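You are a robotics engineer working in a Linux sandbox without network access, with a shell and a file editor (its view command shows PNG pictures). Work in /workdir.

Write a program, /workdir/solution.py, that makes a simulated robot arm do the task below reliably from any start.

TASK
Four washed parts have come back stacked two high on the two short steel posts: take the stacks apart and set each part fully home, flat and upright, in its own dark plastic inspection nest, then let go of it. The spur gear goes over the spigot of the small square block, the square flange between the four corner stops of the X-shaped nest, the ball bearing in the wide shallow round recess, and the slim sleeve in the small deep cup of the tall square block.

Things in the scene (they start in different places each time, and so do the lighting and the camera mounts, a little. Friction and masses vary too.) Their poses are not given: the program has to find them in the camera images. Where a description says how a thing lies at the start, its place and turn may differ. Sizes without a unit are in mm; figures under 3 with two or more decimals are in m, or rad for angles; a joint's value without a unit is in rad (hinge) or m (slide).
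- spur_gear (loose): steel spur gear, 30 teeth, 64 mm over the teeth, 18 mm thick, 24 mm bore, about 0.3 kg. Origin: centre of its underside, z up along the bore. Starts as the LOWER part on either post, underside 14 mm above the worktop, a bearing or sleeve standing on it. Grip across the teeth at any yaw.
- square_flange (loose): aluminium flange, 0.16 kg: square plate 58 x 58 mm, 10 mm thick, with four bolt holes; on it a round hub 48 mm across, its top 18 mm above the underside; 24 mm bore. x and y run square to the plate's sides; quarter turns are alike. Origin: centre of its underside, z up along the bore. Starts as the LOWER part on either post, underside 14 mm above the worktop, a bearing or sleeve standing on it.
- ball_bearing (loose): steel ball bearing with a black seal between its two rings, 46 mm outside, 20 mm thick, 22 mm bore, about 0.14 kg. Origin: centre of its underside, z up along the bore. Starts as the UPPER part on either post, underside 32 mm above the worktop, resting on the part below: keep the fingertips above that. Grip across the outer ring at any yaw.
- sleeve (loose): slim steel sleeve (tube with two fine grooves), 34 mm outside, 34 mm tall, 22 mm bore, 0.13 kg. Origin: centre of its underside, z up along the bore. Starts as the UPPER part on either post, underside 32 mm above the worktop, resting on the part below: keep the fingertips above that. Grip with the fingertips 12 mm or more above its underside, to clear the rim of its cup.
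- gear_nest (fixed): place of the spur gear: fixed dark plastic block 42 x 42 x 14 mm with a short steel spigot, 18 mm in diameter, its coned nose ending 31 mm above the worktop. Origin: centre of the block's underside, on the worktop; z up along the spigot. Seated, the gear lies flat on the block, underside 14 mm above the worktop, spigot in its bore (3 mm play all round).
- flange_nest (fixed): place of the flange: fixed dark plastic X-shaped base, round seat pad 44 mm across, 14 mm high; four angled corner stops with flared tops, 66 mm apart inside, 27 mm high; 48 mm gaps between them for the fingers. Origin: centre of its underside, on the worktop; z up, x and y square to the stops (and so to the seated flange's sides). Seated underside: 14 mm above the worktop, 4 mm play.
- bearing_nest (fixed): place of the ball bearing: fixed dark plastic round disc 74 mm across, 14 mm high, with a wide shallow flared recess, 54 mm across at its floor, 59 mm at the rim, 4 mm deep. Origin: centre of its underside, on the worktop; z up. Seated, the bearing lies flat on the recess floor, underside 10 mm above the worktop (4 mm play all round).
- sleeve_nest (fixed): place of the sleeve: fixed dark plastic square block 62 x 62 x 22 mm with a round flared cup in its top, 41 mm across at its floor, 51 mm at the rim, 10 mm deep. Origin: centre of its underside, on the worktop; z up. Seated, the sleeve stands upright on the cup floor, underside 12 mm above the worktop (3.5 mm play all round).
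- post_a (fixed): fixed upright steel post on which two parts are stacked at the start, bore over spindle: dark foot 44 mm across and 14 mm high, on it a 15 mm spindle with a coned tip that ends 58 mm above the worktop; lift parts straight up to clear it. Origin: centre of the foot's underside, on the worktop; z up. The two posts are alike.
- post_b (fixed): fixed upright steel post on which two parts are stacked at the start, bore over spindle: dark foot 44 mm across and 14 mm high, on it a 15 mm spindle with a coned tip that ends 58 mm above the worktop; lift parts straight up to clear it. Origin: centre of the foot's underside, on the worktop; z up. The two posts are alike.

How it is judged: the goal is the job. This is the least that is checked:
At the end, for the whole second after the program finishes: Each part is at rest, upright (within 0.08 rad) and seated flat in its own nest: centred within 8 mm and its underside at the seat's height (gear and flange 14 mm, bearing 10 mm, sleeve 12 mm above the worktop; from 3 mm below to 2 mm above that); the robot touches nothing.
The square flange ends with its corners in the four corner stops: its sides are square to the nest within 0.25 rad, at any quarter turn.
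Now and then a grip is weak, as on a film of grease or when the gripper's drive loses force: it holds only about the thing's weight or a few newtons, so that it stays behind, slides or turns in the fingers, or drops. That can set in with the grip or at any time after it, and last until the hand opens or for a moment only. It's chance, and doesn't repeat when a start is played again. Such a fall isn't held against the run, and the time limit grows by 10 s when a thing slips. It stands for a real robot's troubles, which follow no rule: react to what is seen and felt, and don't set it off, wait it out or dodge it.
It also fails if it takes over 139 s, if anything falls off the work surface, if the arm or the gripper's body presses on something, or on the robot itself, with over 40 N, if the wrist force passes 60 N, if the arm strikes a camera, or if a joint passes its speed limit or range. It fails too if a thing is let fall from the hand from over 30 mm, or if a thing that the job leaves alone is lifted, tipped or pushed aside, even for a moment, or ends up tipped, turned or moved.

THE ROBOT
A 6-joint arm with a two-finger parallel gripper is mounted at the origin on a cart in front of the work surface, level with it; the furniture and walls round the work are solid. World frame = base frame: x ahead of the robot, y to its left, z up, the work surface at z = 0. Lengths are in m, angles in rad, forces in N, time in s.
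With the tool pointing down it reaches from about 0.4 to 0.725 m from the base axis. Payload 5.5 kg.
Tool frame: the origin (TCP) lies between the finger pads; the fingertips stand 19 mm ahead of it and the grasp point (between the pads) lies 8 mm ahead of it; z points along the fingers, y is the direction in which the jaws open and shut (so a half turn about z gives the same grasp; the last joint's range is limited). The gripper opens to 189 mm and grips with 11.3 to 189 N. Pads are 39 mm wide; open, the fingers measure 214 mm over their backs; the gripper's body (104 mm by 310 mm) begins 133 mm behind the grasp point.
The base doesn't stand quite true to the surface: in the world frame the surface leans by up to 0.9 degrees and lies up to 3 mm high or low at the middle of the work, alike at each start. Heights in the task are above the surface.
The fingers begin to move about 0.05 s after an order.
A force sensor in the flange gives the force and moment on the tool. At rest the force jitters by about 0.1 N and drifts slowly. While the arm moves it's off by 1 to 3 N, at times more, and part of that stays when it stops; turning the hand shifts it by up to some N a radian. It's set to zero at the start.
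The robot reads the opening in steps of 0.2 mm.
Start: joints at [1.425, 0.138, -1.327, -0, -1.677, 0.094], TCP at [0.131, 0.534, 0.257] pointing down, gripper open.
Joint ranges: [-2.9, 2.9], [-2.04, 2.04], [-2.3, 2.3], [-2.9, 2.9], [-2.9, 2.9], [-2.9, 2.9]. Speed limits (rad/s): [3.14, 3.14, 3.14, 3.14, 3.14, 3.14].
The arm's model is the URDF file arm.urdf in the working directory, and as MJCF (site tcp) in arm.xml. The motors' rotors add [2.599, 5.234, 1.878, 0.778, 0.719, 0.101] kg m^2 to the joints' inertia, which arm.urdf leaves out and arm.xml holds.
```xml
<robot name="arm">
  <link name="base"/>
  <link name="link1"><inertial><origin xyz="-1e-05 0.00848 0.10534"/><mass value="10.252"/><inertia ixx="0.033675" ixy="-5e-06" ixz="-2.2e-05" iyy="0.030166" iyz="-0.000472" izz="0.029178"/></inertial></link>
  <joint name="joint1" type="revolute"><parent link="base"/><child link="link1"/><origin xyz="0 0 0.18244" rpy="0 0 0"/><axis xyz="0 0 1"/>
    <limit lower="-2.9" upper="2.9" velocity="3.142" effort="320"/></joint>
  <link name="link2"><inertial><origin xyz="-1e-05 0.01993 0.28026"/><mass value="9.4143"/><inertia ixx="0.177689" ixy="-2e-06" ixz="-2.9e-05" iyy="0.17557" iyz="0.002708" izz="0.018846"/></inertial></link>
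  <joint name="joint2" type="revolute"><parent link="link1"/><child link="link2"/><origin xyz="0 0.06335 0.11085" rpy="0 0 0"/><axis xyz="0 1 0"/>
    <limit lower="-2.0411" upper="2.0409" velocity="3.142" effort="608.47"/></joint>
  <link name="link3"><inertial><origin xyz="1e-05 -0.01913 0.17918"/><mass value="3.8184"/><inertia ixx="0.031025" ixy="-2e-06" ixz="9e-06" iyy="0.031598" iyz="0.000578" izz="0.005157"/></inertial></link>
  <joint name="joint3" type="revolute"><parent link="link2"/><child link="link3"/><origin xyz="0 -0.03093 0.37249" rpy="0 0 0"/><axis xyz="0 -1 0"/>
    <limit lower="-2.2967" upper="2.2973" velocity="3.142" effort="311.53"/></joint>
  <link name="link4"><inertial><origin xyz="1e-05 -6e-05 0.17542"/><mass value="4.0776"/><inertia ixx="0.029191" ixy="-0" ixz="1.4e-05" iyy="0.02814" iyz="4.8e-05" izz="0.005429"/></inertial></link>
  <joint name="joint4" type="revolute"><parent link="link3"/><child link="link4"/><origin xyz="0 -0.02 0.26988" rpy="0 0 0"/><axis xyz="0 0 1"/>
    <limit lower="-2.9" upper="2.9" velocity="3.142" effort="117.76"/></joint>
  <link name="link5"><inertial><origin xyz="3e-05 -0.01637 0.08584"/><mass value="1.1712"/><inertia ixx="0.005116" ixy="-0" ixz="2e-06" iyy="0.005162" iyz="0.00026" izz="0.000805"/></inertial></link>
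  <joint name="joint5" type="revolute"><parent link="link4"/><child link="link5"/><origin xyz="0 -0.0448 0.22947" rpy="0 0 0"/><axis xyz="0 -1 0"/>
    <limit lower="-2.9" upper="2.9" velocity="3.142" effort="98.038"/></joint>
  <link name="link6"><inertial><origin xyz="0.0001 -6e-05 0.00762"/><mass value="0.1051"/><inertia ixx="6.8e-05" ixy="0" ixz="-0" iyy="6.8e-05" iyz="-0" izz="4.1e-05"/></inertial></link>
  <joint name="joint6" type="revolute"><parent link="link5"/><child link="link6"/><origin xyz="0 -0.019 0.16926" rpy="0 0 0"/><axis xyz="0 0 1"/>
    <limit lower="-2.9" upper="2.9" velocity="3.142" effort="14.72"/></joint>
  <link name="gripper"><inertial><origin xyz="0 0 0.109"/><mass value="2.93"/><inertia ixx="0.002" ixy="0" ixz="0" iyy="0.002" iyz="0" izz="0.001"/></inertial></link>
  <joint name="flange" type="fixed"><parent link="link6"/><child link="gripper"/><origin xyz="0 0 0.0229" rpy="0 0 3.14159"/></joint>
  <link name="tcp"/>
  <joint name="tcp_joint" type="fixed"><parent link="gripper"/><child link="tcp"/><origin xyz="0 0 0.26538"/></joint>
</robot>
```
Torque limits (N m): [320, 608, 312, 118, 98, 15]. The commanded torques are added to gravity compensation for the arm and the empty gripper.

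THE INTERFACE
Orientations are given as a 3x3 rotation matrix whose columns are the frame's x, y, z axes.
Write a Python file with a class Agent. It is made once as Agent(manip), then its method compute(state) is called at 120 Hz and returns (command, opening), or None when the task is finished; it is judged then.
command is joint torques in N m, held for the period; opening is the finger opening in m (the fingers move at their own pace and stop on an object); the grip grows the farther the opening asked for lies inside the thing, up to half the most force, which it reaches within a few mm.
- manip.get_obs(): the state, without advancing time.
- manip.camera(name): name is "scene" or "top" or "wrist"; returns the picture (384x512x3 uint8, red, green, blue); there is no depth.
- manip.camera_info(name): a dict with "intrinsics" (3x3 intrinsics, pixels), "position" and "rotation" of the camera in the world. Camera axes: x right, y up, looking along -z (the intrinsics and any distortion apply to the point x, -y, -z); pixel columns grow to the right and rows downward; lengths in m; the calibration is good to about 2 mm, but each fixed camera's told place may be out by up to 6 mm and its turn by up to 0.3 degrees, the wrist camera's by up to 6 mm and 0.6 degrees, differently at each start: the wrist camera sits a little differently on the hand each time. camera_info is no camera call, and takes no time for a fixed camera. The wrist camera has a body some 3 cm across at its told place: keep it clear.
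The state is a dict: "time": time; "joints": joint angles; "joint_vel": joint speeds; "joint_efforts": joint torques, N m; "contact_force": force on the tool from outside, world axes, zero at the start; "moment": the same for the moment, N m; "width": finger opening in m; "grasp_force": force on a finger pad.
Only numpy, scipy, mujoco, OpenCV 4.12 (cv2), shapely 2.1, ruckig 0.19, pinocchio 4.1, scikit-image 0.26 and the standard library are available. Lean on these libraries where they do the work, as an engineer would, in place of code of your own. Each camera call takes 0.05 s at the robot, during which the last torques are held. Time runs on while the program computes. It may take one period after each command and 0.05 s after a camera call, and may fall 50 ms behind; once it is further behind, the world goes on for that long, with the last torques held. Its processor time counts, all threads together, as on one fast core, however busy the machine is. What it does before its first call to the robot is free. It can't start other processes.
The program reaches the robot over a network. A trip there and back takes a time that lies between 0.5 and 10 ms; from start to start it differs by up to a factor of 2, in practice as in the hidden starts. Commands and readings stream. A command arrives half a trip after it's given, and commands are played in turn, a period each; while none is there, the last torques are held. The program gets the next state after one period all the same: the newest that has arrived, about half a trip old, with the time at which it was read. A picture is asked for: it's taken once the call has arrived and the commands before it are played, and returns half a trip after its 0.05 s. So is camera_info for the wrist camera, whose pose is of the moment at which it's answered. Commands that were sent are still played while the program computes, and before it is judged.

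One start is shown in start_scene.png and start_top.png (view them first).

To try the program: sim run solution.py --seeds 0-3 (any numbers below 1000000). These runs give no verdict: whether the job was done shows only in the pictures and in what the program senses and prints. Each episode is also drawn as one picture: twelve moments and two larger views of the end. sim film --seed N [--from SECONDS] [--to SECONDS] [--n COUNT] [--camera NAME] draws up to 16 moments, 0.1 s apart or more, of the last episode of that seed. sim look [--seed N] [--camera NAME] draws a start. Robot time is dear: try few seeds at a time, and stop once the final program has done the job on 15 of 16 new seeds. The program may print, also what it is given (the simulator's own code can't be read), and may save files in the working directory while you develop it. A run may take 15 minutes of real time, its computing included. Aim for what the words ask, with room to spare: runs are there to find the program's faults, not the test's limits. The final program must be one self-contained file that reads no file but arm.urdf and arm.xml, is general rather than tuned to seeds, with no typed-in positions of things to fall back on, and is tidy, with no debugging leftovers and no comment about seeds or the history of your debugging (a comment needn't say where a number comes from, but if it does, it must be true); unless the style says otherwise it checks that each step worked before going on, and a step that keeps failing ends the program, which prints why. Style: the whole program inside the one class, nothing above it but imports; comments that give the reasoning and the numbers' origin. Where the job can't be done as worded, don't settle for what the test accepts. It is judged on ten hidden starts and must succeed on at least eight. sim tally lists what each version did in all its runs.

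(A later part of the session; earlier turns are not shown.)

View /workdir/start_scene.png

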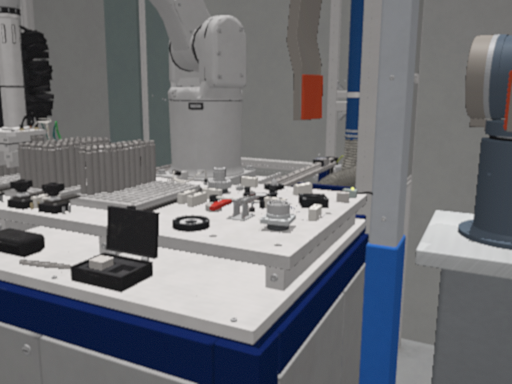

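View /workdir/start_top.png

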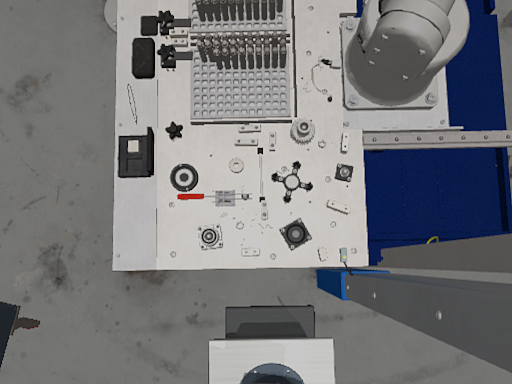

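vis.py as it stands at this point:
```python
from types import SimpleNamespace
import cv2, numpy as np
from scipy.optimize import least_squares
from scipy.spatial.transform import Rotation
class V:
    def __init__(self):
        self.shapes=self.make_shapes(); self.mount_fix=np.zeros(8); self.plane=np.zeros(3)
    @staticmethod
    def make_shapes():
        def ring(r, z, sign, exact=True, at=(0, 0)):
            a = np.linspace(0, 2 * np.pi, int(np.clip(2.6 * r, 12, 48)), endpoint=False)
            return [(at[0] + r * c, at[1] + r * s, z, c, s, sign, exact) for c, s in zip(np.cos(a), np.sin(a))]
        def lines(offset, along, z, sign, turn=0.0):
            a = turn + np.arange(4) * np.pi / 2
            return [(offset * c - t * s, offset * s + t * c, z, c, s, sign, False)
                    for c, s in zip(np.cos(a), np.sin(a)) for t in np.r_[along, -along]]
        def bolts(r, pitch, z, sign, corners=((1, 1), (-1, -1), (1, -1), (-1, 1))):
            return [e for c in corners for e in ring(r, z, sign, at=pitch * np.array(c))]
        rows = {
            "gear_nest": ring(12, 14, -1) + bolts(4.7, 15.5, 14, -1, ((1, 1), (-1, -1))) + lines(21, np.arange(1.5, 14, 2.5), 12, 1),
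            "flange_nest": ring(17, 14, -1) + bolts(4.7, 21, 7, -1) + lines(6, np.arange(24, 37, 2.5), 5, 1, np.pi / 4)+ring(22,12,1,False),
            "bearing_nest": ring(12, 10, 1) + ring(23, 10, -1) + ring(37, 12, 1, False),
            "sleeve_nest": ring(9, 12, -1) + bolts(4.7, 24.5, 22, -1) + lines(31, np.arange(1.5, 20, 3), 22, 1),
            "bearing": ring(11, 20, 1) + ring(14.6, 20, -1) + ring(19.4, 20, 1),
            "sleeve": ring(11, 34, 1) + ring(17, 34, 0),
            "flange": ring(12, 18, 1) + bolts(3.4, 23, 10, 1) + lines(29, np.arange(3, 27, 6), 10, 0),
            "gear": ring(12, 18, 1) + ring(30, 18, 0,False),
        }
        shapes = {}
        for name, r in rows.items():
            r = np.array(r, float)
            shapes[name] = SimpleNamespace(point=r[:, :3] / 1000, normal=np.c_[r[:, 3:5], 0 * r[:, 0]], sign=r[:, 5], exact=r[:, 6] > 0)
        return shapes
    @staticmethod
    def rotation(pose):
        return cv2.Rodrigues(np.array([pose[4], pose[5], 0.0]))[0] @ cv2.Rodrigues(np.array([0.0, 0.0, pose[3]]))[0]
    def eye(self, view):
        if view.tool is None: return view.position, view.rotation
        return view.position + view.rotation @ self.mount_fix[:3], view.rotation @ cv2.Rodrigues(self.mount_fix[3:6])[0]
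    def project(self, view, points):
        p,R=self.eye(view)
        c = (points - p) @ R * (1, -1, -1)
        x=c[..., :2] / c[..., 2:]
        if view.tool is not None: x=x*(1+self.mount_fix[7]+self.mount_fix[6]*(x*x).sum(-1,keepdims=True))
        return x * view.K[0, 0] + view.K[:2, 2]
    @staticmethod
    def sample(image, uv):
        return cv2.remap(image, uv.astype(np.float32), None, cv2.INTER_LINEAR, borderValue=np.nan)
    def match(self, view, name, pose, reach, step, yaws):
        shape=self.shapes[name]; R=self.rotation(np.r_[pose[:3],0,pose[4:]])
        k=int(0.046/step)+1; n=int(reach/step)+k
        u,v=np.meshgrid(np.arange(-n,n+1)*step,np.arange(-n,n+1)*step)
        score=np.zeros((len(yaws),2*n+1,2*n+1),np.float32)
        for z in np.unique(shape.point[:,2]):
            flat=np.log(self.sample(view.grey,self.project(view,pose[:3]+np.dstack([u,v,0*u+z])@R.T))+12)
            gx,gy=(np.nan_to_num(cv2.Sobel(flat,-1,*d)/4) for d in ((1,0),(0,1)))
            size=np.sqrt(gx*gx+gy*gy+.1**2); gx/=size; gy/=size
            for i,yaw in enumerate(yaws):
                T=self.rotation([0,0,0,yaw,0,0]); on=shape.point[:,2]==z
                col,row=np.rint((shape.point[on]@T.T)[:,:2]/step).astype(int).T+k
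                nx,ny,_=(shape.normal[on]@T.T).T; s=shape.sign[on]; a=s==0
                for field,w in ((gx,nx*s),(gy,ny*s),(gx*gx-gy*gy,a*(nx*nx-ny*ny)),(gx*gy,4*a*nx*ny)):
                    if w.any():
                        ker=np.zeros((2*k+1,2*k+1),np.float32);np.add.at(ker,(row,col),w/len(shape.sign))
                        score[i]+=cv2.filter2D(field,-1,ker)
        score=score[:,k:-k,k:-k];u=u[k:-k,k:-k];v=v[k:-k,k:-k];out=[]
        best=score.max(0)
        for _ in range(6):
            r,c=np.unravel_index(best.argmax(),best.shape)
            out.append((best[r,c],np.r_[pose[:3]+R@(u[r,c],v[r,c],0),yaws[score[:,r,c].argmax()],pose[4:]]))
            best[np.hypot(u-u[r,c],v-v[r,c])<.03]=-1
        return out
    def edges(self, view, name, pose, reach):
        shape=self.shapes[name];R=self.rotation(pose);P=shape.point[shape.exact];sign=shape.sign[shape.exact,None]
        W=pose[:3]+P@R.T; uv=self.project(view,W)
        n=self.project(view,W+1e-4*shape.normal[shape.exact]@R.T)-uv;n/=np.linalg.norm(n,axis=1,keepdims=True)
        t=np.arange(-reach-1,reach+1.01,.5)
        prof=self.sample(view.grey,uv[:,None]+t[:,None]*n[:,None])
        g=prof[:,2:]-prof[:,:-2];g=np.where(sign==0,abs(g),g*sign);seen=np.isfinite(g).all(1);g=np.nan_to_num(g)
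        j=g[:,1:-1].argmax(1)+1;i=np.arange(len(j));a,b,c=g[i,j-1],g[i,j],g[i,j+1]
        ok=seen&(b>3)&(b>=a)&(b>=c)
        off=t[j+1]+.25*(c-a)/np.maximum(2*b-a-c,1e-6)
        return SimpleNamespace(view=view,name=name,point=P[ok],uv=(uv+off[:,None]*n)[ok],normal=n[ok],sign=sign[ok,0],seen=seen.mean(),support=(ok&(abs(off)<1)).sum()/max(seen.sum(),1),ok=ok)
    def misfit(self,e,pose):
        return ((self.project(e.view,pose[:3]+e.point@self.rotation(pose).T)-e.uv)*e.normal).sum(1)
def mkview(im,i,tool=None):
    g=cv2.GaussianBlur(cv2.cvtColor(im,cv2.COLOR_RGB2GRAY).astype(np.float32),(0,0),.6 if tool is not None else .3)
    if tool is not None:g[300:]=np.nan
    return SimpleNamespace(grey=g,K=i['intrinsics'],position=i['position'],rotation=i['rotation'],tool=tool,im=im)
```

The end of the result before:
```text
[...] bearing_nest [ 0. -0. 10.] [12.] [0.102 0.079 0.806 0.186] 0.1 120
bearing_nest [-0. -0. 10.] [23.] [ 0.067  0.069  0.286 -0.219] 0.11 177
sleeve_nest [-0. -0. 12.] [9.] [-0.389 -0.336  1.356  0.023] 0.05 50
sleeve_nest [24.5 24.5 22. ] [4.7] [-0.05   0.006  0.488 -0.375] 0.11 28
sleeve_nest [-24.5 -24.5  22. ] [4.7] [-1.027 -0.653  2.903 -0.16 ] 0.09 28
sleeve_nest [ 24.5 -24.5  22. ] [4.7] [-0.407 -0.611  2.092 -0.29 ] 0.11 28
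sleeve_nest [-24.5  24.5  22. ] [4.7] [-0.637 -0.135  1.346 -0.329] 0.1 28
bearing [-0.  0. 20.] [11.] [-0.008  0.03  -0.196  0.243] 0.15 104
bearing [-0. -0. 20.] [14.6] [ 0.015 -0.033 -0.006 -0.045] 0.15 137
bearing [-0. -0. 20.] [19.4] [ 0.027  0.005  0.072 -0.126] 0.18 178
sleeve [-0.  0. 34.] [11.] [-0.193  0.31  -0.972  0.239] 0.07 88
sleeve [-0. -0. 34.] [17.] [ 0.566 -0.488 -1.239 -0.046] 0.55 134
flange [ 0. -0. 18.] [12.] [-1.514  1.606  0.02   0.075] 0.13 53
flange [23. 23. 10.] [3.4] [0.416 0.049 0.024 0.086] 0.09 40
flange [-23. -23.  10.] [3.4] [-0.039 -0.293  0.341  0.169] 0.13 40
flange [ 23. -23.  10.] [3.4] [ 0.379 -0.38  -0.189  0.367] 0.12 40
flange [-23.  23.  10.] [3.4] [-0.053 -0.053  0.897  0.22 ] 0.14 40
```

```bash
cd /workdir; sed -i 's/bolts(4.7, 15.5/bolts(4.8, 15.3/; s/bolts(4.7, 21, 7/bolts(4.8, 21.5, 8/; s/bolts(4.7, 24.5/bolts(4.5, 24.7/; s/bolts(3.4, 23,/bolts(3.5, 23,/' vis.py; cat > t7.py <<'E'
from vis import *
import pickle,glob,time,os
np.set_printoptions(precision=2,suppress=True,linewidth=200)
cv2.setNumThreads(1)
o=pickle.load(open(sorted(glob.glob('d/probe*'))[0],'rb'));A=V();im0,i0=o['top'];K=i0['intrinsics']
S=cv2.SIFT_create(contrastThreshold=.02);mask=np.zeros((384,512),np.uint8);mask[60:270,150:400]=1
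k0,d0=S.detectAndCompute(im0,mask);tops=[];C=[]
for s,f in enumerate([1,2,3,4]+list(range(7,27))):
    im=cv2.imread(f'pics/look_{f}.png')[...,::-1].copy();k,d=S.detectAndCompute(im,None)
    m=[a for a,b in cv2.BFMatcher().knnMatch(d0,d,2) if a.distance<.8*b.distance]
    a=np.array([k0[x.queryIdx].pt for x in m]);b=np.array([k[x.trainIdx].pt for x in m])
    M,inl=cv2.estimateAffinePartial2D(a,b,ransacReprojThreshold=2);inl=inl[:,0]>0
    ray=lambda a:(lambda r:r/np.linalg.norm(r,axis=1,keepdims=True))(np.c_[a,np.ones(len(a))]@np.linalg.inv(K).T*[1,-1,-1])
    R=Rotation.align_vectors(ray(a[inl])@i0['rotation'].T,ray(b[inl]))[0].as_matrix()
    i=dict(i0,rotation=R);tops.append((im,i));v=mkview(im,i);t=time.process_time();line='';pic=cv2.resize(im[...,::-1],None,fx=1.6,fy=1.6)
    for n,ny,sp in (('bearing_nest',1,1),('sleeve_nest',9,2),('flange_nest',12,2),('gear_nest',12,1),('bearing',1,1),('sleeve',1,1)):
        r=A.match(v,n,np.r_[.53,0.02,0 if 'nest' in n else .032,0,0,0],.3,.002,np.arange(ny)*np.pi/sp/ny)
        line+=' %s %s'%(n[:3],np.array([x[0] for x in r[:2 if n!='sleeve' else 5]]))
        for j,x in enumerate(r[:1 if n!='sleeve' else 4]):
            u=A.project(v,x[1][:3])*1.6;cv2.putText(pic,n[0].upper() if 'nest' in n else n[0]+str(j),(int(u[0])+(10 if n=='sleeve' else -30),int(u[1])),0,.6,(0,0,255),2)
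    print(s,line,'%.1f'%(time.process_time()-t));C.append(pic[144:464,224:624])
pickle.dump(tops,open('d/tops.pkl','wb'))
cv2.imwrite('m.png',np.vstack([np.hstack(C[k:k+4]) for k in range(0,24,4)]))
E
python3 t7.py
```

View /workdir/m.png

```text
0  bea [0.98 0.34] sle [0.89 0.42] fla [0.77 0.34] gea [0.76 0.5 ] bea [0.91 0.58] sle [0.73 0.65 0.62 0.59 0.46] 1.1
1  bea [0.99 0.37] sle [0.72 0.43] fla [0.67 0.41] gea [0.77 0.49] bea [0.95 0.57] sle [0.83 0.73 0.65 0.58 0.55] 1.1
2  bea [0.98 0.33] sle [0.83 0.41] fla [0.7  0.41] gea [0.73 0.46] bea [0.92 0.48] sle [0.73 0.72 0.7  0.58 0.45] 1.1
3  bea [0.97 0.3 ] sle [0.61 0.43] fla [0.71 0.38] gea [0.76 0.44] bea [0.91 0.6 ] sle [0.76 0.7  0.62 0.53 0.39] 1.1
4  bea [0.98 0.32] sle [0.58 0.39] fla [0.74 0.39] gea [0.78 0.46] bea [0.91 0.53] sle [0.81 0.7  0.6  0.6  0.42] 1.1
5  bea [0.98 0.31] sle [0.76 0.45] fla [0.78 0.39] gea [0.79 0.44] bea [0.89 0.64] sle [0.77 0.72 0.71 0.53 0.45] 1.1
6  bea [0.96 0.35] sle [0.83 0.41] fla [0.67 0.33] gea [0.74 0.48] bea [0.9  0.53] sle [0.77 0.7  0.56 0.55 0.44] 1.1
7  bea [0.97 0.36] sle [0.8  0.39] fla [0.64 0.37] gea [0.8  0.48] bea [0.97 0.61] sle [0.76 0.69 0.65 0.62 0.47] 1.1
8  bea [0.98 0.32] sle [0.67 0.39] fla [0.57 0.37] gea [0.79 0.49] bea [0.92 0.57] sle [0.81 0.73 0.57 0.45 0.44] 1.1
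9  bea [0.97 0.32] sle [0.62 0.43] fla [0.7  0.39] gea [0.78 0.46] bea [0.92 0.59] sle [0.79 0.71 0.62 0.59 0.46] 1.1
10  bea [0.98 0.29] sle [0.72 0.44] fla [0.82 0.35] gea [0.74 0.45] bea [0.92 0.59] sle [0.78 0.74 0.66 0.54 0.42] 1.1
11  bea [0.98 0.34] sle [0.88 0.49] fla [0.75 0.35] gea [0.82 0.45] bea [0.94 0.5 ] sle [0.74 0.7  0.63 0.59 0.52] 1.1
12  bea [0.98 0.33] sle [0.7  0.41] fla [0.67 0.39] gea [0.77 0.47] bea [0.9  0.64] sle [0.75 0.73 0.58 0.58 0.45] 1.1
13  bea [0.97 0.32] sle [0.81 0.39] fla [0.76 0.34] gea [0.73 0.45] bea [0.89 0.62] sle [0.81 0.7  0.64 0.61 0.44] 1.1
14  bea [0.99 0.31] sle [0.77 0.39] fla [0.82 0.34] gea [0.8  0.44] bea [0.92 0.52] sle [0.79 0.7  0.65 0.58 0.49] 1.1
15  bea [0.96 0.34] sle [0.79 0.38] fla [0.67 0.31] gea [0.73 0.47] bea [0.93 0.48] sle [0.79 0.69 0.58 0.57 0.43] 1.1
16  bea [0.99 0.35] sle [0.76 0.45] fla [0.66 0.38] gea [0.57 0.45] bea [0.88 0.55] sle [0.77 0.71 0.62 0.44 0.44] 1.1
17  bea [0.96 0.33] sle [0.79 0.41] fla [0.68 0.34] gea [0.66 0.45] bea [0.94 0.54] sle [0.73 0.67 0.66 0.55 0.45] 1.1
18  bea [0.97 0.33] sle [0.67 0.44] fla [0.71 0.4 ] gea [0.76 0.44] bea [0.9  0.61] sle [0.76 0.66 0.57 0.53 0.42] 1.1
19  bea [0.98 0.32] sle [0.62 0.41] fla [0.79 0.37] gea [0.71 0.44] bea [0.92 0.64] sle [0.76 0.75 0.58 0.54 0.43] 1.1
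20  bea [0.98 0.34] sle [0.66 0.4 ] fla [0.75 0.34] gea [0.84 0.46] bea [0.92 0.44] sle [0.8  0.72 0.67 0.54 0.4 ] 1.1
21  bea [0.97 0.34] sle [0.63 0.4 ] fla [0.75 0.33] gea [0.77 0.46] bea [0.93 0.59] sle [0.86 0.7  0.63 0.53 0.43] 1.1
22  bea [0.98 0.37] sle [0.86 0.4 ] fla [0.75 0.32] gea [0.8 0.5] bea [0.91 0.61] sle [0.73 0.71 0.63 0.54 0.49] 1.1
23  bea [0.99 0.31] sle [0.7  0.37] fla [0.74 0.35] gea [0.63 0.48] bea [0.84 0.53] sle [0.76 0.76 0.59 0.57 0.46] 1.1
```

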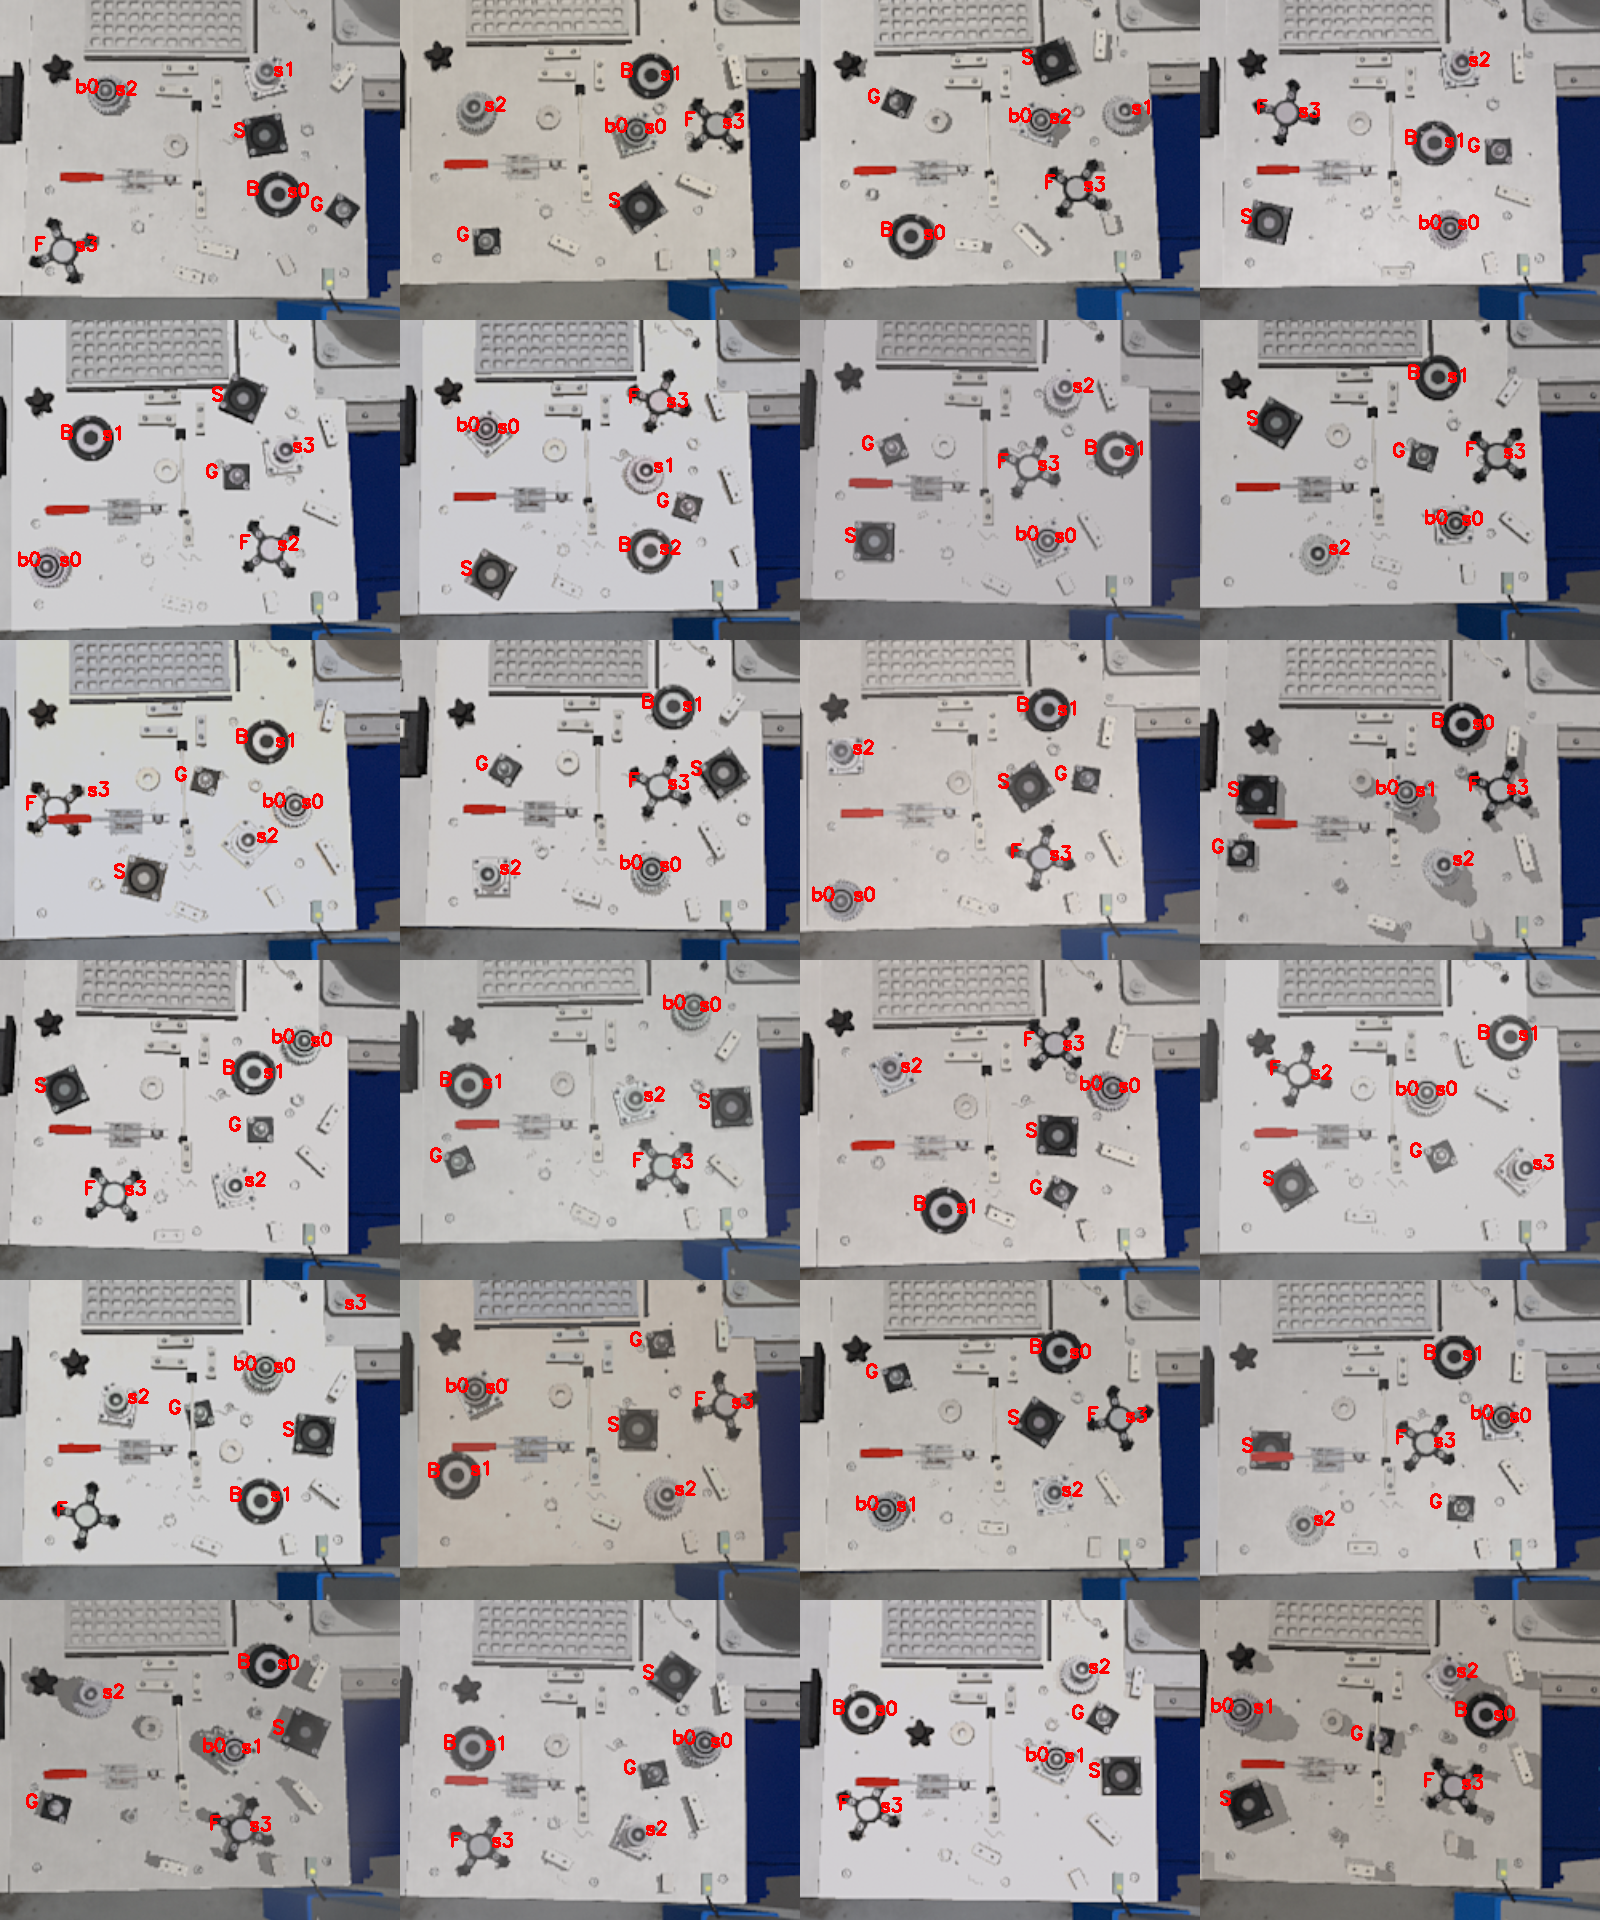

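```bash
cd /workdir; cat > solution.py <<'E'
from types import SimpleNamespace

import cv2
import mujoco
import numpy as np
import ruckig
import shapely
from scipy.optimize import least_squares
from shapely import affinity


class Agent:
    """Unstacks four parts and seats each in its nest."""

    class Failure(Exception):
        """A step that cannot be completed; it ends the program."""

    PARTS = {
        "sleeve": SimpleNamespace(width=0.034, height=0.034, start=0.032, seat=0.012, tip=0.013),
        "bearing": SimpleNamespace(width=0.046, height=0.020, start=0.032, seat=0.010, tip=0.0065),
        "gear": SimpleNamespace(width=0.064, height=0.018, start=0.014, seat=0.014, tip=0.002),
        "flange": SimpleNamespace(width=0.058, height=0.018, start=0.014, seat=0.014, tip=0.0),
    }
    PERIOD = 1 / 120
    FINGERTIP = 0.019
    HOVER = 0.110
    CARRY = 0.075
    MIDDLE = np.array([0.55, 0.0])
    FURNITURE = shapely.union_all([shapely.box(0.23, -0.30, 0.32, -0.19), shapely.box(0.30, -0.40, 0.38, -0.29),
                                   shapely.Point(0.875, -0.335).buffer(0.13)])
    HAND = shapely.box(-0.052, -0.155, 0.052, 0.155).union(shapely.box(0, -0.03, 0.11, 0.03))
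    DRY_FRICTION = np.array([11.0, 24.0, 23.6, 4.0, 3.7, 0.66])
    VISCOUS_FRICTION = np.array([6.2, 10.0, 8.2, 2.0, 1.85, 0.45])

    def __init__(self, manip):
        cv2.setNumThreads(1)
        self.manip = manip
        self.model = mujoco.MjModel.from_xml_path("arm.xml")
        self.model.opt.gravity[:] = 0
        self.data = mujoco.MjData(self.model)
        self.shapes = self.make_shapes()
        self.camera_fix = np.zeros(8)
        self.plane = np.zeros(3)
        self.poses = {}
        self.state = self.pose = self.joints = self.path = None
        self.velocity, self.acceleration, self.integral = np.zeros((3, 6))
        self.resting = True
        self.opening = 0.189
        self.script = self.job()

    def compute(self, state):
        self.state = state
        try:
            next(self.script)
        except StopIteration:
            return None
        except self.Failure as reason:
            print(f"Stopped: {reason}")
            return None
        return self.torque(), self.opening

    # ------------------------------------------------------------------ the job

    def job(self):
        self.joints = self.state["joints"].copy()
        position, rotation = self.forward(self.joints)
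        self.pose = np.r_[position, np.arctan2(rotation[1, 0], rotation[0, 0]), 0, 0]
        yield
        self.first_top = self.picture("top")
        self.find_from_top()
        yield from self.survey()
        for name in self.PARTS:
            yield from self.transfer(name)
        print("All four parts are seated.")

    def survey(self):
        views = []
        order = sorted(self.poses, key=lambda name: -self.poses[name][1])
        stops = list(zip(order, (1.6, 0.0, 0.0, -0.8, -1.6, -1.6)))
        stops.insert(2, (order[2], 1.6))
        stops.append((order[2], -1.6))
        for name, wish in stops:
            target = self.poses[name]
            yaws = [y for y in np.arange(-12, 13) * np.pi / 12 if self.allowed(self.look_pose(target, y))]
            if not yaws:
                raise self.Failure(f"there is no room to look at the {name}")
            yield from self.travel(self.look_pose(target, min(yaws, key=lambda y: abs(y - wish))))
            views.append((yield from self.look()))
        self.calibrate(views)
        self.identify_lower_parts(views)
        self.map_clutter(views)

    def transfer(self, name):
        part = self.PARTS[name]
        for _ in range(4):
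            yaw = self.choose_yaw(name, self.poses[name])
            self.opening = part.width + 0.05
            self.poses[name] = yield from self.inspect(name, self.poses[name], yaw)
            if not (yield from self.pick(name, yaw)):
                continue
            if (yield from self.place(name)):
                return
        raise self.Failure(f"the {name} could not be seated")

    def inspect(self, name, guess, yaw):
        stops = [self.look_pose(guess, yaw), self.look_pose(guess, yaw, 0.0)]
        if np.linalg.norm(stops[1][:2] - self.pose[:2]) < 0.02:
            stops.reverse()
        views = []
        for stop in stops:
            yield from self.travel(stop)
            views.append((yield from self.look()))
        return self.locate(name, guess, views)

    def pick(self, name, yaw):
        part, pose = self.PARTS[name], self.poses[name]
        if name == "flange":
            yaw += self.wrap(pose[3] - yaw, np.pi / 2)
        grip = self.raised(self.on_worktop(pose[:2], part.start, yaw), part.tip + self.FINGERTIP)
        self.opening = part.width + 0.012
        yield from self.travel(self.raised(grip, 0.045))
        yield from self.fingers()
        touched = yield from self.move(grip, speed=0.08, stop=self.force_guard(12))
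        if not touched:
            self.opening = part.width - 0.010
            yield from self.fingers()
            if self.holding(name):
                yield from self.move(self.raised(grip, self.CARRY - part.start), speed=0.15)
                if self.holding(name):
                    return True
        print(f"The {name} did not come up.")
        yield from self.let_go(name)
        return False

    def place(self, name):
        part, nest = self.PARTS[name], self.poses[name + "_nest"]
        seat = self.raised(nest, part.seat)
        yaw = self.choose_yaw(name, seat)
        home = self.raised(np.r_[seat[:3], yaw, seat[4:]], part.tip + self.FINGERTIP)
        yield from self.travel(self.raised(home, self.CARRY - part.seat))
        if not (yield from self.move(self.raised(home, 0.018), speed=0.12, stop=self.force_guard(12))):
            yield from self.wait(0.1)
            yield from self.move(self.raised(home, -0.004), speed=0.015, stop=self.force_guard(6))
        yield from self.let_go(name)
        self.poses[name] = yield from self.inspect(name, seat, yaw)
        return True

    def let_go(self, name):
        self.opening = self.PARTS[name].width + 0.010
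        yield from self.fingers()
        yield from self.move(np.r_[self.pose[:2], self.HOVER, self.pose[3:]], speed=0.2)
        self.opening = self.PARTS[name].width + 0.05

    def holding(self, name):
        return abs(self.state["width"] - self.PARTS[name].width) < 0.003

    # ------------------------------------------------------------------ planning

    def look_pose(self, target, yaw, back=0.07):
        return np.r_[target[:2] - back * np.array([np.cos(yaw), np.sin(yaw)]), self.HOVER, yaw, 0, 0]

    def allowed(self, pose):
        hand = affinity.translate(affinity.rotate(self.HAND, pose[3], (0, 0), use_radians=True), *pose[:2])
        radius = np.hypot(*pose[:2])
        return (0.36 < radius < 0.75 and abs(np.arctan2(pose[1], pose[0]) + 0.051 / radius - pose[3]) < 2.7
                and hand.distance(self.FURNITURE) > 0.02)

    def choose_yaw(self, name, pose):
        half = self.PARTS[name].width / 2
        yaws = pose[3] + np.arange(-4, 5) * np.pi / 2 if name == "flange" else np.arange(-18, 19) * np.pi / 18
        yaws = [y for y in yaws if all(self.allowed(self.look_pose(pose, y, back)) for back in (0.0, 0.07))]
        if not yaws:
            raise self.Failure(f"there is no room for the hand at the {name}")
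        across = half + np.arange(0.006, 0.025, 0.002)
        fingers = np.dstack(np.meshgrid(np.arange(-0.024, 0.025, 0.002), np.r_[across, -across]))

        def cost(yaw):
            spots = pose[:2] + fingers @ self.rotation([0, 0, 0, yaw, 0, 0])[:2, :2].T
            return np.nanmean(self.sample(self.clutter, (spots - self.MIDDLE + 0.4) / 0.002)) + 0.01 * abs(yaw - self.pose[3])

        return min(yaws, key=cost)

    # ------------------------------------------------------------------ motion

    def wait(self, seconds):
        end = self.state["time"] + seconds
        while self.state["time"] < end:
            yield

    def fingers(self):
        """Wait until the fingers have arrived, or have stopped on something."""
        while abs(self.state["width"] - self.opening) > 0.001:
            before = self.state["width"]
            yield from self.wait(0.15)
            if abs(self.state["width"] - before) < 0.0003:
                return

    def look(self):
        yield from self.fingers()
        yield from self.wait(0.12)
        self.resting = True
        yield from self.wait(0.04)
        return self.picture("wrist")

    def force_guard(self, limit):
        start = self.state["contact_force"].copy()
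        return lambda: np.linalg.norm(self.state["contact_force"] - start) > limit

    def travel(self, goal, stop=None):
        middle = np.r_[self.MIDDLE, max(goal[2], self.pose[2])]
        routes = ([goal], [np.r_[self.pose[:3], goal[3:]], goal], [np.r_[goal[:3], self.pose[3:]], goal],
                  [np.r_[middle, self.pose[3:]], np.r_[middle, goal[3:]], goal])
        for route in routes:
            if all(self.allowed(p) for a, b in zip([self.pose] + route, route) for p in np.linspace(a, b, 16)[1:-1]):
                break
        for point in route:
            if (yield from self.move(point, stop=stop)):
                return True
        return False

    def move(self, goal, speed=0.4, stop=None):
        yield
        yield
        self.plan(goal, speed)
        stopped = False
        while self.state["time"] < self.path.start + self.path.curve.duration:
            if stop and not stopped and stop():
                stopped = True
                self.plan(None, speed)
            yield
        return stopped

    def plan(self, goal, speed):
        self.advance()
        task = ruckig.InputParameter(6)
        task.current_position, task.current_velocity, task.current_acceleration = self.pose, self.velocity, self.acceleration
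        task.max_velocity = [speed] * 3 + [1.5, 0.6, 0.6]
        task.max_acceleration = [1.2] * 3 + [5, 2, 2]
        task.max_jerk = [8] * 3 + [30, 12, 12]
        if goal is None:
            task.control_interface = ruckig.ControlInterface.Velocity
            task.max_jerk = [60] * 6
        else:
            task.target_position = goal
            task.synchronization = ruckig.Synchronization.Phase
        curve = ruckig.Trajectory(6)
        ruckig.Ruckig(6).calculate(task, curve)
        self.path = SimpleNamespace(curve=curve, start=self.state["time"])
        self.resting = False

    def advance(self):
        if self.path:
            elapsed = self.state["time"] - self.path.start
            self.pose, self.velocity, self.acceleration = np.array(self.path.curve.at_time(min(elapsed, self.path.curve.duration)))
            if elapsed >= self.path.curve.duration:
                self.velocity, self.acceleration = np.zeros((2, 6))

    def torque(self):
        self.advance()
        h = 0.01
        self.joints = self.inverse(self.pose, self.joints)
        before, after = (self.inverse(self.pose + self.velocity * t + self.acceleration * t * t / 2, self.joints) for t in (-h, h))
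        speed, acceleration = (after - before) / (2 * h), (after - 2 * self.joints + before) / h ** 2
        error = self.joints - self.state["joints"]
        if self.resting and abs(error).max() < 0.005:
            self.integral[:] = 0
            return np.zeros(6)
        self.integral = np.clip(self.integral + 2500 * error * self.PERIOD, -2, 2)
        self.data.qpos[:], self.data.qvel[:] = self.state["joints"], speed
        self.data.qacc[:] = acceleration + 600 * error + 40 * (speed - self.state["joint_vel"]) + self.integral
        mujoco.mj_inverse(self.model, self.data)
        heading = np.tanh((speed + 0.015 * acceleration + 5 * error) / 0.004)
        return self.data.qfrc_inverse + 0.9 * self.DRY_FRICTION * heading + self.VISCOUS_FRICTION * speed

    def forward(self, joints):
        self.data.qpos[:] = joints
        mujoco.mj_kinematics(self.model, self.data)
        return self.data.site_xpos[0].copy(), self.data.site_xmat[0].reshape(3, 3).copy()

    def inverse(self, pose, joints):
        wanted, jacobian = self.rotation(pose) * (1, -1, -1), np.zeros((6, 6))
        for _ in range(20):
            position, rotation = self.forward(joints)
            turn = wanted @ rotation.T
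            error = np.r_[pose[:3] - position, (turn - turn.T)[(2, 0, 1), (1, 2, 0)] / 2]
            if abs(error).max() < 1e-8:
                break
            mujoco.mj_comPos(self.model, self.data)
            mujoco.mj_jacSite(self.model, self.data, jacobian[:3], jacobian[3:], 0)
            joints = joints + np.linalg.solve(jacobian, error)
        return joints

    # ------------------------------------------------------------------ geometry

    @staticmethod
    def rotation(pose):
        return cv2.Rodrigues(np.array([pose[4], pose[5], 0.0]))[0] @ cv2.Rodrigues(np.array([0.0, 0.0, pose[3]]))[0]

    @staticmethod
    def wrap(angle, period):
        return (angle + period / 2) % period - period / 2

    def raised(self, pose, distance):
        return np.r_[pose[:3] + distance * self.rotation(pose)[:, 2], pose[3:]]

    def on_worktop(self, xy, height, yaw=0.0):
        level, slope_x, slope_y = self.plane
        return np.r_[xy, height + level + (xy - self.MIDDLE) @ self.plane[1:], yaw, slope_y, -slope_x]

    # ------------------------------------------------------------------ vision

    @staticmethod
    def make_shapes():
        def ring(r, z, sign, exact=True, at=(0, 0)):
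            a = np.linspace(0, 2 * np.pi, int(np.clip(2.6 * r, 12, 48)), endpoint=False)
            return [(at[0] + r * c, at[1] + r * s, z, c, s, sign, exact) for c, s in zip(np.cos(a), np.sin(a))]

        def sides(offset, along, z, sign, turn=0.0):
            a = turn + np.arange(4) * np.pi / 2
            return [(offset * c - t * s, offset * s + t * c, z, c, s, sign, False)
                    for c, s in zip(np.cos(a), np.sin(a)) for t in np.r_[along, -along]]

        def bolts(r, offset, z, sign, count=4):
            corners = offset * np.array([(1, 1), (-1, -1), (1, -1), (-1, 1)])
            return [row for corner in corners[:count] for row in ring(r, z, sign, at=corner)]

        rows = {
            "gear_nest": ring(12, 14, -1) + bolts(4.8, 15.3, 14, -1, 2) + sides(21, np.arange(1.5, 14, 2.5), 12, 1),
            "flange_nest": (ring(17, 14, -1) + bolts(4.8, 21.5, 8, -1) + ring(22, 12, 1, False)
                            + sides(6, np.arange(24, 37, 2.5), 5, 1, np.pi / 4)),
            "bearing_nest": ring(12, 10, 1) + ring(23, 10, -1) + ring(37, 12, 1, False),
            "sleeve_nest": ring(9, 12, -1) + bolts(4.5, 24.7, 22, -1) + sides(31, np.arange(1.5, 20, 3), 22, 1),
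            "bearing": ring(11, 20, 1) + ring(14.6, 20, -1) + ring(19.4, 20, 1),
            "sleeve": ring(11, 34, 1) + ring(17, 34, 0, False),
            "flange": ring(12, 18, 1) + bolts(3.5, 23, 10, 1) + sides(29, np.arange(3, 27, 6), 10, 0),
            "gear": ring(12, 18, 1) + ring(30, 18, 0, False),
        }
        tables = {name: np.array(table, float) for name, table in rows.items()}
        return {name: SimpleNamespace(point=t[:, :3] / 1000, normal=np.c_[t[:, 3:5], np.zeros(len(t))],
                                      sign=t[:, 5], exact=t[:, 6] > 0) for name, t in tables.items()}

    def picture(self, camera):
        wrist = camera == "wrist"
        grey = cv2.cvtColor(self.manip.camera(camera), cv2.COLOR_RGB2GRAY).astype(np.float32)
        if wrist:
            grey = cv2.GaussianBlur(grey, (0, 0), 0.6)
            grey[290:] = np.nan
        return SimpleNamespace(grey=grey, wrist=wrist, **self.manip.camera_info(camera))

    def project(self, view, points):
        fix = self.camera_fix * view.wrist
        local = ((points - view.position) @ view.rotation - fix[:3]) @ cv2.Rodrigues(fix[3:6])[0] * (1, -1, -1)
        flat = local[..., :2] / local[..., 2:]
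        flat = flat * (1 + fix[6] + fix[7] * (flat * flat).sum(-1, keepdims=True))
        return flat * view.intrinsics.diagonal()[:2] + view.intrinsics[:2, 2]

    @staticmethod
    def sample(image, pixels):
        return cv2.remap(image, pixels.astype(np.float32), None, cv2.INTER_LINEAR, borderValue=np.nan)

    def match(self, views, name, pose, reach, yaws, step=0.001, avoid=()):
        shape, frame = self.shapes[name], self.rotation(np.r_[pose[:3], 0, pose[4:]])
        rim = int(np.hypot(*shape.point[:, :2].T).max() / step) + 2
        count = int(reach / step) + rim
        u, v = np.meshgrid(*[np.arange(-count, count + 1) * step] * 2)
        grid = pose[:3] + np.dstack([u, v]) @ frame[:, :2].T
        score = np.zeros((len(yaws),) + u.shape, np.float32)
        for z in np.unique(shape.point[:, 2]):
            fields = 0
            for view in views:
                flat = np.log(self.sample(view.grey, self.project(view, grid + z * frame[:, 2])) + 12)
                gx, gy = (np.nan_to_num(cv2.Sobel(flat, -1, *order) / 4) for order in ((1, 0), (0, 1)))
                gx, gy = (gx, gy) / np.sqrt(gx * gx + gy * gy + 0.01)
                fields = fields + np.array([gx, gy, gx * gx - gy * gy, 2 * gx * gy]) / len(views)
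            level = shape.point[:, 2] == z
            sign, either = shape.sign[level], shape.sign[level] == 0
            for layer, yaw in zip(score, yaws):
                turn = self.rotation([0, 0, 0, yaw, 0, 0])[:2]
                column, row = np.rint(turn @ shape.point[level].T / step).astype(int) + rim
                nx, ny = turn @ shape.normal[level].T
                for field, weight in zip(fields, (sign * nx, sign * ny, either * (nx * nx - ny * ny), either * 2 * nx * ny)):
                    if weight.any():
                        kernel = np.zeros((2 * rim + 1, 2 * rim + 1), np.float32)
                        np.add.at(kernel, (row, column), weight / len(shape.sign))
                        layer += cv2.filter2D(field, -1, kernel)
        score[:, np.maximum(abs(u), abs(v)) > reach] = -1
        for other in avoid:
            score[:, np.linalg.norm(grid[..., :2] - other[:2], axis=2) < 0.055] = -1
        best = np.unravel_index(score.argmax(), score.shape)
        return float(score[best]), np.r_[grid[best[1:]], yaws[best[0]], pose[4:]]

    def edges(self, view, name, pose, reach=2):
        shape, frame = self.shapes[name], self.rotation(pose)
        point, sign = shape.point[shape.exact], shape.sign[shape.exact]
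        world = pose[:3] + point @ frame.T
        pixel = self.project(view, world)
        normal = self.project(view, world + 1e-4 * shape.normal[shape.exact] @ frame.T) - pixel
        normal /= np.linalg.norm(normal, axis=1, keepdims=True)
        steps = np.arange(-reach - 1, reach + 1.1, 0.5)
        profile = self.sample(view.grey, pixel[:, None] + steps[:, None] * normal[:, None])
        slope = np.nan_to_num(profile[:, 2:] - profile[:, :-2]) * sign[:, None]
        peak = slope[:, 1:-1].argmax(1) + 1
        left, top, right = (slope[np.arange(len(peak)), peak + k] for k in (-1, 0, 1))
        found = (top > 4) & (top >= left) & (top >= right)
        offset = steps[peak + 1] + 0.25 * (right - left) / np.maximum(2 * top - left - right, 1e-6)
        return SimpleNamespace(view=view, name=name, point=point[found], normal=normal[found], sign=sign[found],
                               pixel=(pixel + offset[:, None] * normal)[found], support=np.mean(found & (abs(offset) < 1)))

    def misfit(self, edges, pose):
        pixel = self.project(edges.view, pose[:3] + edges.point @ self.rotation(pose).T)
        return ((pixel - edges.pixel) * edges.normal).sum(1)

    def start_height(self, name):
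        return self.PARTS[name].start if name in self.PARTS else 0.0

    def find_from_top(self):
        for name, span in (("bearing_nest", 0.1), ("bearing", 0.1), ("flange_nest", np.pi / 2),
                           ("sleeve_nest", np.pi / 2), ("gear_nest", np.pi), ("sleeve", 0.1)):
            centre = self.on_worktop(self.MIDDLE, self.start_height(name))
            score, pose = self.match([self.first_top], name, centre, 0.3, np.arange(0, span, 0.13), 0.002, self.poses.values())
            if score < 0.35:
                raise self.Failure(f"the top camera does not show the {name}")
            self.poses[name] = pose

    def calibrate(self, views):
        names = list(self.poses)
        start = np.r_[np.zeros(11), np.ravel([self.poses[name][[0, 1, 3]] for name in names])]
        spread = np.r_[[0.004] * 3, [0.007] * 3, 0.005, 0.02, 0.003, 0.01, 0.01, np.ones(3 * len(names))]

        def residuals(x):
            self.camera_fix, self.plane = x[:8].copy(), x[8:11].copy()
            for name, place in zip(names, x[11:].reshape(-1, 3)):
                self.poses[name] = self.on_worktop(place[:2], self.start_height(name), place[2])
            return np.concatenate([self.misfit(e, self.poses[e.name]) for e in seen] + [(x - start) / spread])

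        x = start
        for rough in (True, False, False):
            seen = []
            for view in views:
                for name, pose in self.poses.items():
                    if np.isnan(self.sample(view.grey, self.project(view, pose[None, None, :3]))).any():
                        continue
                    if rough:
                        pose = self.match([view], name, pose, 0.022, pose[3] + np.array([-0.06, 0, 0.06]))[1]
                    seen.append(self.edges(view, name, pose))
            seen = [e for e in seen if e.support > 0.55]
            x = least_squares(residuals, x, loss="soft_l1", f_scale=0.3, x_scale="jac", max_nfev=10, ftol=1e-3).x
            residuals(x)
        for name in names:
            if not any(e.name == name for e in seen):
                raise self.Failure(f"the wrist camera does not confirm the {name}")
        return seen

    def identify_lower_parts(self, views):
        found = []
        for upper in ("sleeve", "bearing"):
            below = self.on_worktop(self.poses[upper][:2], self.PARTS["flange"].start)
            view = min(views, key=lambda v: np.linalg.norm(v.position - below[:3]))
            found.append(self.match([view], "flange", below, 0.008, np.arange(0, np.pi / 2, 0.05)) + (below,))
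        found.sort(key=lambda f: f[0])
        self.poses["gear"], self.poses["flange"] = found[0][2], found[1][1]
        return found

    def map_clutter(self, views):
        xy = np.dstack(np.meshgrid(*[np.arange(-0.4, 0.4, 0.002)] * 2))
        grid = np.dstack([xy + self.MIDDLE, 0.018 + self.plane[0] + xy @ self.plane[1:]])
        layers = []
        for view in views:
            light = np.log(view.grey + 12)
            strength = np.hypot(cv2.Sobel(light, -1, 1, 0), cv2.Sobel(light, -1, 0, 1))
            layers.append(self.sample(cv2.blur(np.clip(strength * 4 - 0.4, 0, 1), (3, 3)), self.project(view, grid)))
        self.clutter = np.ma.median(np.ma.masked_invalid(layers), 0).filled(0.3).astype(np.float32)

    def locate(self, name, guess, views):
        yaws = guess[3] + np.arange(-0.8, 0.8, 0.05) if name == "flange" else [0.0]
        score, pose = self.match(views, name, guess, 0.012, yaws)
        start, spread = pose, np.array([1, 1, 0.01, 1, 0.05, 0.05])
        for _ in range(2):
            seen = [self.edges(view, name, pose) for view in views]
            pose = least_squares(lambda p: np.concatenate([self.misfit(e, p) for e in seen] + [(p - start) / spread]),
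                                 pose, loss="soft_l1", f_scale=0.3, x_scale="jac", max_nfev=12).x
        self.quality = score, [e.support for e in seen]
        return pose
E
cat > tail.py <<'E'

import pickle,time,traceback
np.set_printoptions(precision=1,suppress=True,linewidth=200)
Base=Agent
class Agent(Base):
    def __init__(s,m):
        super().__init__(m);s.V=[];s.L=[];s.LOC=[]
    def say(s,*a): print('%.1f'%s.state['time'],*a)
    def picture(s,c):
        v=super().picture(c);v.t=s.state['time'];v.pose=s.pose.copy();v.w=s.state['width'];v.id=len(s.V);s.V.append(v);return v
    def calibrate(s,v):
        s.P0=dict(s.poses);r=super().calibrate(v);s.P1=dict(s.poses)
        s.say('cal',s.camera_fix*1e3,s.plane*1e3,{n:sum(int(s.edges(w,n,p).support>.55) for w in v) for n,p in s.poses.items()});return r
    def locate(s,n,g,v,*a,**k):
        r=super().locate(n,g,v,*a,**k);s.LOC.append((n,g,[x.id for x in v],r))
        s.say('loc',n,None if r is None else ((r-g)*1e3,[round(s.edges(w,n,r).support*100) for w in v]));return r
    def let_go(s,n,*a):
        p=s.forward(s.state['joints'])[0];P=s.PARTS[n]
        s.say('letgo',n,(p-s.raised(s.poses[n+'_nest'],P.seat+P.tip+.019)[:3])*1e3,'w %.1f g %.0f'%(s.state['width']*1e3,s.state['grasp_force']))
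        return (yield from super().let_go(n,*a))
    def compute(s,st):
        try:r=super().compute(st)
        except Exception: print(traceback.format_exc());r=None
        if r is None:
            f='/workdir/d/r_%d.pkl'%int(s.V[0].grey.sum());print(f)
            for v in s.V:v.grey=v.grey.astype(np.float16)
            pickle.dump({k:getattr(s,k,None) for k in 'V L LOC P0 P1 poses camera_fix plane clutter posts'.split()},open(f,'wb'))
        else:s.L.append(np.r_[st['time'],s.pose,s.forward(st['joints'])[0],st['contact_force'],st['width'],st['grasp_force'],s.opening,s.joints-st['joints'],r[0],st['moment']])
        return r
E
cat > go.sh <<'E'
cat solution.py tail.py > dev.py; sim run dev.py --seeds $1
E
sh go.sh 8
```

```text
seed 8: ran (15.87 s, 2.57 s of it while the program computed)
  peaks (forces smoothed over 0.04 s; joint_speed as a share of its limit): {'wrist_N': 5.22, 'joint_speed': 0.64}
  printed:
    Stopped: the wrist camera does not confirm the flange_nest
    /workdir/d/r_25058872.pkl
seed 8 drawn, picture: /workdir/pics/film_4_8.png
1 run
```

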